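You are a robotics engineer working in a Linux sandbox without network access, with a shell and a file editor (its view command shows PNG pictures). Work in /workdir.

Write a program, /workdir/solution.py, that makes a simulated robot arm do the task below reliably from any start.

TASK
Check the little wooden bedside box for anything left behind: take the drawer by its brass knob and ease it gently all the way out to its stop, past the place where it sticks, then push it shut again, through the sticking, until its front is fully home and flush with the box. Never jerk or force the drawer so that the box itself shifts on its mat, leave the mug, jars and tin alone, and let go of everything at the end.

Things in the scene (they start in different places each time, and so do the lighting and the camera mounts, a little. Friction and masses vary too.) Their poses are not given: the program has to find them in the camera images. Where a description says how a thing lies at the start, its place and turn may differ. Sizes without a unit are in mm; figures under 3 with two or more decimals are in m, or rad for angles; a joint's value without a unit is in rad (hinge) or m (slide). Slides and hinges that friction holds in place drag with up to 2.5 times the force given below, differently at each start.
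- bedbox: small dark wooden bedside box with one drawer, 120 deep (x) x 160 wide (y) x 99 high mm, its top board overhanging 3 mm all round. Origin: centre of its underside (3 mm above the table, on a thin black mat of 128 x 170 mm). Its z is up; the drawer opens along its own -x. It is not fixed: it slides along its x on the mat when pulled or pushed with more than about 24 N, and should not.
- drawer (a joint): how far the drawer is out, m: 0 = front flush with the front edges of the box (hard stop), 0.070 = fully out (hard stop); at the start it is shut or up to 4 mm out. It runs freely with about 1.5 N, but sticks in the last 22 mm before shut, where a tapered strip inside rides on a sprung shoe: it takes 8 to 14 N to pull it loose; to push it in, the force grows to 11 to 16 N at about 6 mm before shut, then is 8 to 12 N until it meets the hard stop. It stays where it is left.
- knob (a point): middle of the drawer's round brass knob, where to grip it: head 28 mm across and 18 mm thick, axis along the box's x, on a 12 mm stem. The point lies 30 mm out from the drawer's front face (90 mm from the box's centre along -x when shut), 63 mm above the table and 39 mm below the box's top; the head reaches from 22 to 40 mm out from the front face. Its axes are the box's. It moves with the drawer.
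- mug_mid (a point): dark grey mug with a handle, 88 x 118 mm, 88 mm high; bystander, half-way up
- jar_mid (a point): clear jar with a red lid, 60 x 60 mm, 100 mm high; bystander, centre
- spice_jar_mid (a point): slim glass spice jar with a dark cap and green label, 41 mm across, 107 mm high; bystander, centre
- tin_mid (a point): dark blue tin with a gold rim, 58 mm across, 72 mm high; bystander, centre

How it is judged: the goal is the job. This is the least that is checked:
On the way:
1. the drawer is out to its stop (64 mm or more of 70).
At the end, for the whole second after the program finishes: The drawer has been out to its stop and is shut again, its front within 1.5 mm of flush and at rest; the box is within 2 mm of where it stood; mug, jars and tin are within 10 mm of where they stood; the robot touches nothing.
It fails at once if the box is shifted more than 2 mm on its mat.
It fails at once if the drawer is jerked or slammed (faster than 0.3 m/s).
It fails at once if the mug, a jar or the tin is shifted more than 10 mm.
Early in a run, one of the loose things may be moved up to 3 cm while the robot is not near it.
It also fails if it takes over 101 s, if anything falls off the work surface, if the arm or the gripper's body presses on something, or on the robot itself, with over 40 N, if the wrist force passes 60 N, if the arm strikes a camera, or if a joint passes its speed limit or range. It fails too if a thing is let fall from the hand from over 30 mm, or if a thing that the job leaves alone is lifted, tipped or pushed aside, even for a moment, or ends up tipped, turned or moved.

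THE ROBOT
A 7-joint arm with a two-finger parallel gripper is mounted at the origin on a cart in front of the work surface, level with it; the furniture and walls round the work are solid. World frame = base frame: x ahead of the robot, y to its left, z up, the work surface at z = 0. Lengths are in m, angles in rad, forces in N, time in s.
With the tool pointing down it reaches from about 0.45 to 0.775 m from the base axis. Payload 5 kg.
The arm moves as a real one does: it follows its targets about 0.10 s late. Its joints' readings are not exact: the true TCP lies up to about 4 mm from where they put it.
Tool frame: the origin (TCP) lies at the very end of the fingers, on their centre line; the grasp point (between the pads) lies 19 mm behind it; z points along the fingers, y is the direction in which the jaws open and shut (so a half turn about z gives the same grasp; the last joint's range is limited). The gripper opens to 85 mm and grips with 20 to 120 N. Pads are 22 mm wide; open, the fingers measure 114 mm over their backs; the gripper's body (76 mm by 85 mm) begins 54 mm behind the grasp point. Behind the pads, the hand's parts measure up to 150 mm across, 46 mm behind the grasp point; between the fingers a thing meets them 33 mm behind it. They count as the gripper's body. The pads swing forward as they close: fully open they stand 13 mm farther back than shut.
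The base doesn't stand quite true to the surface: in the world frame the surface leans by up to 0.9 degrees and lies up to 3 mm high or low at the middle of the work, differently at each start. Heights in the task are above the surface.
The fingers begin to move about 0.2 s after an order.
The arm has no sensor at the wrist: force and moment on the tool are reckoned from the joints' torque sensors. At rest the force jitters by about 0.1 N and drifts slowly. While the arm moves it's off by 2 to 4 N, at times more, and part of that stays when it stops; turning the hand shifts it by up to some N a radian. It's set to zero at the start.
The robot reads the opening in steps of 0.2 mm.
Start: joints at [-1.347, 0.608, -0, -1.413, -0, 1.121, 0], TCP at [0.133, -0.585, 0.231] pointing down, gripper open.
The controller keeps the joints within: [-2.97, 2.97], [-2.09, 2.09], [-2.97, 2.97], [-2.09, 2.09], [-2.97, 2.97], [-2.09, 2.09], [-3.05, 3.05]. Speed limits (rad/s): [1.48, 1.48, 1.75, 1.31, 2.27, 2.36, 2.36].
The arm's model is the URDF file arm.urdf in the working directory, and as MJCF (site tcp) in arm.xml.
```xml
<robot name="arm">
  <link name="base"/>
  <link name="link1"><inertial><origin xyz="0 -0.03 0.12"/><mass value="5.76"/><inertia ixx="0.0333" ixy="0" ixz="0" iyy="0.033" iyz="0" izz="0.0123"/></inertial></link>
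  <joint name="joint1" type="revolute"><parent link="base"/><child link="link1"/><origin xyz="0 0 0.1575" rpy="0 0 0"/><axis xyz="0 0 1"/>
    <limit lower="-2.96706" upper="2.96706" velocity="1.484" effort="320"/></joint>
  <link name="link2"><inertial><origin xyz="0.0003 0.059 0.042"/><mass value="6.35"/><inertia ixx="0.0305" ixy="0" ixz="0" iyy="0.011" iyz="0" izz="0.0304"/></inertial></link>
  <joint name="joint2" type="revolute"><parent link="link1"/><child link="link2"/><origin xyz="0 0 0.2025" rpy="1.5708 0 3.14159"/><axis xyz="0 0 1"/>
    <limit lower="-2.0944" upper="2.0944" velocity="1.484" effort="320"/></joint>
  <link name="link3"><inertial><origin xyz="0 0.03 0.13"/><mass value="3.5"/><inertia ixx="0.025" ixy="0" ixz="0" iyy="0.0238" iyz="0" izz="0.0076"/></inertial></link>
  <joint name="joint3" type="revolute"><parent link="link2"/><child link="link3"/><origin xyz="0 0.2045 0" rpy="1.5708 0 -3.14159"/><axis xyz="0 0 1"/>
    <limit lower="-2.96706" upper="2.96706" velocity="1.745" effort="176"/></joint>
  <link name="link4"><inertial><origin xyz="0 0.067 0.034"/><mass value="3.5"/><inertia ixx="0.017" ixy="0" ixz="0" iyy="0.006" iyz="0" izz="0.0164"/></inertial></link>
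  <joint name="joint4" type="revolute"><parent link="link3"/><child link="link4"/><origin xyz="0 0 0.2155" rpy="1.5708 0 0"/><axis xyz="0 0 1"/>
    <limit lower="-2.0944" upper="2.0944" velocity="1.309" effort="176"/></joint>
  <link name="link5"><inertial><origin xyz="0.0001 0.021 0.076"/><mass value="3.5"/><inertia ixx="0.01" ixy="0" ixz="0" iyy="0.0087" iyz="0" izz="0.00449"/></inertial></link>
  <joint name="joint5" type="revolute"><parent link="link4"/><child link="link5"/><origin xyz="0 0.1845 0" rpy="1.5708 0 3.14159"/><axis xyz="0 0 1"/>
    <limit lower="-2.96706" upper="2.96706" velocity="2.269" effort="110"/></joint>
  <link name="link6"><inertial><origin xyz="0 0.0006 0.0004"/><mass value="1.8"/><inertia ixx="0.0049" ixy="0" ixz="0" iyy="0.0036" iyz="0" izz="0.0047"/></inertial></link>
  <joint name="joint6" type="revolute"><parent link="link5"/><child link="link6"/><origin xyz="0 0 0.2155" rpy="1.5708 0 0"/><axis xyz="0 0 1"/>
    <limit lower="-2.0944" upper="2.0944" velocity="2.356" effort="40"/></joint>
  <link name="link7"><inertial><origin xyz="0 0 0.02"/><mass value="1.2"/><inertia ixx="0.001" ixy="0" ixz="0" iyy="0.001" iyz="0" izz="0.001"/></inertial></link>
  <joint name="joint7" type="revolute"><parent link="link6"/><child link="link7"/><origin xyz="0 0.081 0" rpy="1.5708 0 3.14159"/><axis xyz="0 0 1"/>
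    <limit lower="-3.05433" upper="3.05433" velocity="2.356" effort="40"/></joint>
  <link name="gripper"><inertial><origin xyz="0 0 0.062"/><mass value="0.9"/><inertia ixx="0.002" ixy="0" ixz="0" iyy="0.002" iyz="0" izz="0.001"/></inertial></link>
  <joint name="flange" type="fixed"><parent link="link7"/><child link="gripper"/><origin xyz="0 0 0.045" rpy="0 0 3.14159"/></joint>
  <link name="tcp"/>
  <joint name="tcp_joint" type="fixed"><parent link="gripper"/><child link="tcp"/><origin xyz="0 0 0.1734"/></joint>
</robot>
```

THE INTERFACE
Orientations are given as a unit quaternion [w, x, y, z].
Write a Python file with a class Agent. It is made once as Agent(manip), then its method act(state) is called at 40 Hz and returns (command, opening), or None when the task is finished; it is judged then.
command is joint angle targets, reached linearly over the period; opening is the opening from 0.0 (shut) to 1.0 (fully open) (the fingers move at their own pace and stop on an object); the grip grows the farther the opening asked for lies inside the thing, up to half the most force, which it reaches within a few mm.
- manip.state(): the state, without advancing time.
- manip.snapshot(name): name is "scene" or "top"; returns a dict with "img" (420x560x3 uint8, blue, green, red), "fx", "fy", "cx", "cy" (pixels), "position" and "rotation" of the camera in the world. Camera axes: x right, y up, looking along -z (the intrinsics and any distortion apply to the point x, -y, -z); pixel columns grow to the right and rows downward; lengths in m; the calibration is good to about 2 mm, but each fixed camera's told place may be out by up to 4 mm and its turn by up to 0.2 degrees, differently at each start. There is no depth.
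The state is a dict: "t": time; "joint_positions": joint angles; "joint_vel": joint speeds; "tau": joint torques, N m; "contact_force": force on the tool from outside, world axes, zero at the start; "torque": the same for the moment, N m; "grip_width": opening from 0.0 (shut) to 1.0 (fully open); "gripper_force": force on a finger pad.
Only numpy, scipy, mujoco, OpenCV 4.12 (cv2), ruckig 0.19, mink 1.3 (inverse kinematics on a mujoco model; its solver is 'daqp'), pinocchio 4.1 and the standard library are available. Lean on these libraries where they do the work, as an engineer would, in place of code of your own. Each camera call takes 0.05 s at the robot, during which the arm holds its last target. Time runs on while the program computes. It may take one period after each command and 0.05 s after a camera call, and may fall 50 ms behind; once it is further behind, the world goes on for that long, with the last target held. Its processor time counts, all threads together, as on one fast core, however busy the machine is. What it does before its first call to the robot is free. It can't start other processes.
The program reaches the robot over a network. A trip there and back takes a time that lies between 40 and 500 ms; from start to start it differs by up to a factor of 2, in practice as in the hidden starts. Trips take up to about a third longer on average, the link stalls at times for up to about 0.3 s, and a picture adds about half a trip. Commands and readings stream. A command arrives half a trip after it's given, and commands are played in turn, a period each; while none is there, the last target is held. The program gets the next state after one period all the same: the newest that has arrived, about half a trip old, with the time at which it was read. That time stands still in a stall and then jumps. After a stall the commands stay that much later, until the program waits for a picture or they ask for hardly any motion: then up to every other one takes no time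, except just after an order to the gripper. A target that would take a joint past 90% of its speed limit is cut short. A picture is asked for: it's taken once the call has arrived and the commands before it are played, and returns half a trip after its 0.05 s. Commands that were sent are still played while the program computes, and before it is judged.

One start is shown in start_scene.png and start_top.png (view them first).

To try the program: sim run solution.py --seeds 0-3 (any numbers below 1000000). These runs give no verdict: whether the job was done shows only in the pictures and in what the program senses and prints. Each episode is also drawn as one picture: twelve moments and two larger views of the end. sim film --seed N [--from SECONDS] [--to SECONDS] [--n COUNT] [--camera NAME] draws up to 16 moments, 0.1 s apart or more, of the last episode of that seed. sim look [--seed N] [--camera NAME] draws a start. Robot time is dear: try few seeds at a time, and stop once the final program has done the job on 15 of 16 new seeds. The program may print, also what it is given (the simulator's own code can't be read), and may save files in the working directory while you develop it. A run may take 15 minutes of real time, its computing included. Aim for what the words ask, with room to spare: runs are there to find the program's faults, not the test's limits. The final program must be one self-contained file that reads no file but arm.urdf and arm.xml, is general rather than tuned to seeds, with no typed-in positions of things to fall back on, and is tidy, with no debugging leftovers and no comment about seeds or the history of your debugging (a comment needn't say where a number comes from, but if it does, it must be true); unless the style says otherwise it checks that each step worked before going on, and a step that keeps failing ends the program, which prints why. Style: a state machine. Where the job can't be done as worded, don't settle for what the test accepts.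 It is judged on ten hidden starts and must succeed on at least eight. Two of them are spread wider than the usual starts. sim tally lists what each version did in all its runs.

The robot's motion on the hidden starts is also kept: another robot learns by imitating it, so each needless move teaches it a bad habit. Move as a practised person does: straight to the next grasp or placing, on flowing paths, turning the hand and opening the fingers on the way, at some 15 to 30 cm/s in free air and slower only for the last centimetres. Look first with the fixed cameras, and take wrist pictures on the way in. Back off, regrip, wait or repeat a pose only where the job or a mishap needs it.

View /workdir/start_scene.png

View /workdir/start_top.png

```bash
cd /workdir; ls -la; cat arm.xml; sim --help; sim run --help; sim look --help; nproc
```

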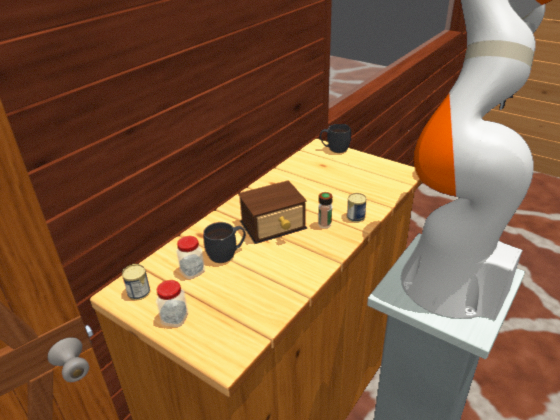

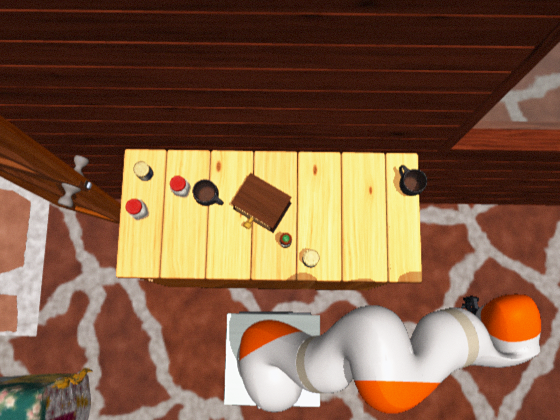

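```text
total 784
drwxr-xr-x  3 agent agent   4096 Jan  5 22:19 .
drwxr-xr-x 23 root  root    4096 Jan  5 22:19 ..
-rw-r--r--  1 agent agent   3293 Jan  1  1970 arm.urdf
-rw-r--r--  1 agent agent   2247 Jan  1  1970 arm.xml
drwxr-xr-x  2 agent agent   4096 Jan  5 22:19 pics
-rw-r--r--  1 agent agent 380681 Jan  1  1970 start_scene.png
-rw-r--r--  1 agent agent 397989 Jan  1  1970 start_top.png
<mujoco model="arm">
  <compiler angle="radian" eulerseq="XYZ"/>
  <worldbody>
    <body name="link1" pos="0 0 0.1575" euler="0 0 0">
      <joint name="joint1" axis="0 0 1" range="-2.96706 2.96706" armature="6.59"/>
      <inertial pos="0 -0.03 0.12" mass="5.76" fullinertia="0.0333 0.033 0.0123 0 0 0"/>
      <body name="link2" pos="0 0 0.2025" euler="1.5708 0 3.14159">
        <joint name="joint2" axis="0 0 1" range="-2.0944 2.0944" armature="6.58"/>
        <inertial pos="0.0003 0.059 0.042" mass="6.35" fullinertia="0.0305 0.011 0.0304 0 0 0"/>
        <body name="link3" pos="0 0.2045 0" euler="1.5708 0 -3.14159">
          <joint name="joint3" axis="0 0 1" range="-2.96706 2.96706" armature="3.12"/>
          <inertial pos="0 0.03 0.13" mass="3.5" fullinertia="0.025 0.0238 0.0076 0 0 0"/>
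          <body name="link4" pos="0 0 0.2155" euler="1.5708 0 0">
            <joint name="joint4" axis="0 0 1" range="-2.0944 2.0944" armature="3.12"/>
            <inertial pos="0 0.067 0.034" mass="3.5" fullinertia="0.017 0.006 0.0164 0 0 0"/>
            <body name="link5" pos="0 0.1845 0" euler="1.5708 0 3.14159">
              <joint name="joint5" axis="0 0 1" range="-2.96706 2.96706" armature="1.76"/>
              <inertial pos="0.0001 0.021 0.076" mass="3.5" fullinertia="0.01 0.0087 0.00449 0 0 0"/>
              <body name="link6" pos="0 0 0.2155" euler="1.5708 0 0">
                <joint name="joint6" axis="0 0 1" range="-2.0944 2.0944" armature="0.512"/>
                <inertial pos="0 0.0006 0.0004" mass="1.8" fullinertia="0.0049 0.0036 0.0047 0 0 0"/>
                <body name="link7" pos="0 0.081 0" euler="1.5708 0 3.14159">
                  <joint name="joint7" axis="0 0 1" range="-3.05433 3.05433" armature="0.504"/>
                  <inertial pos="0 0 0.02" mass="1.2" fullinertia="0.001 0.001 0.001 0 0 0"/>
                  <body name="gripper" pos="0 0 0.045" euler="0 0 3.14159">
                    <inertial pos="0 0 0.062" mass="0.9" diaginertia="0.002 0.002 0.001"/>
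                    <site name="tcp" pos="0 0 0.1734"/>
                  </body>
                </body>
              </body>
            </body>
          </body>
        </body>
      </body>
    </body>
  </worldbody>
</mujoco>usage: sim [-h] {run,look,film,tally} ...

positional arguments:
  {run,look,film,tally}

options:
  -h, --help            show this help message and exit
usage: sim run [-h] [--seeds SEEDS] [--film] program

positional arguments:
  program

options:
  -h, --help     show this help message and exit
  --seeds SEEDS
  --film
usage: sim look [-h] [--seed SEED] [--camera CAMERA]

options:
  -h, --help       show this help message and exit
  --seed SEED
  --camera CAMERA
4
```

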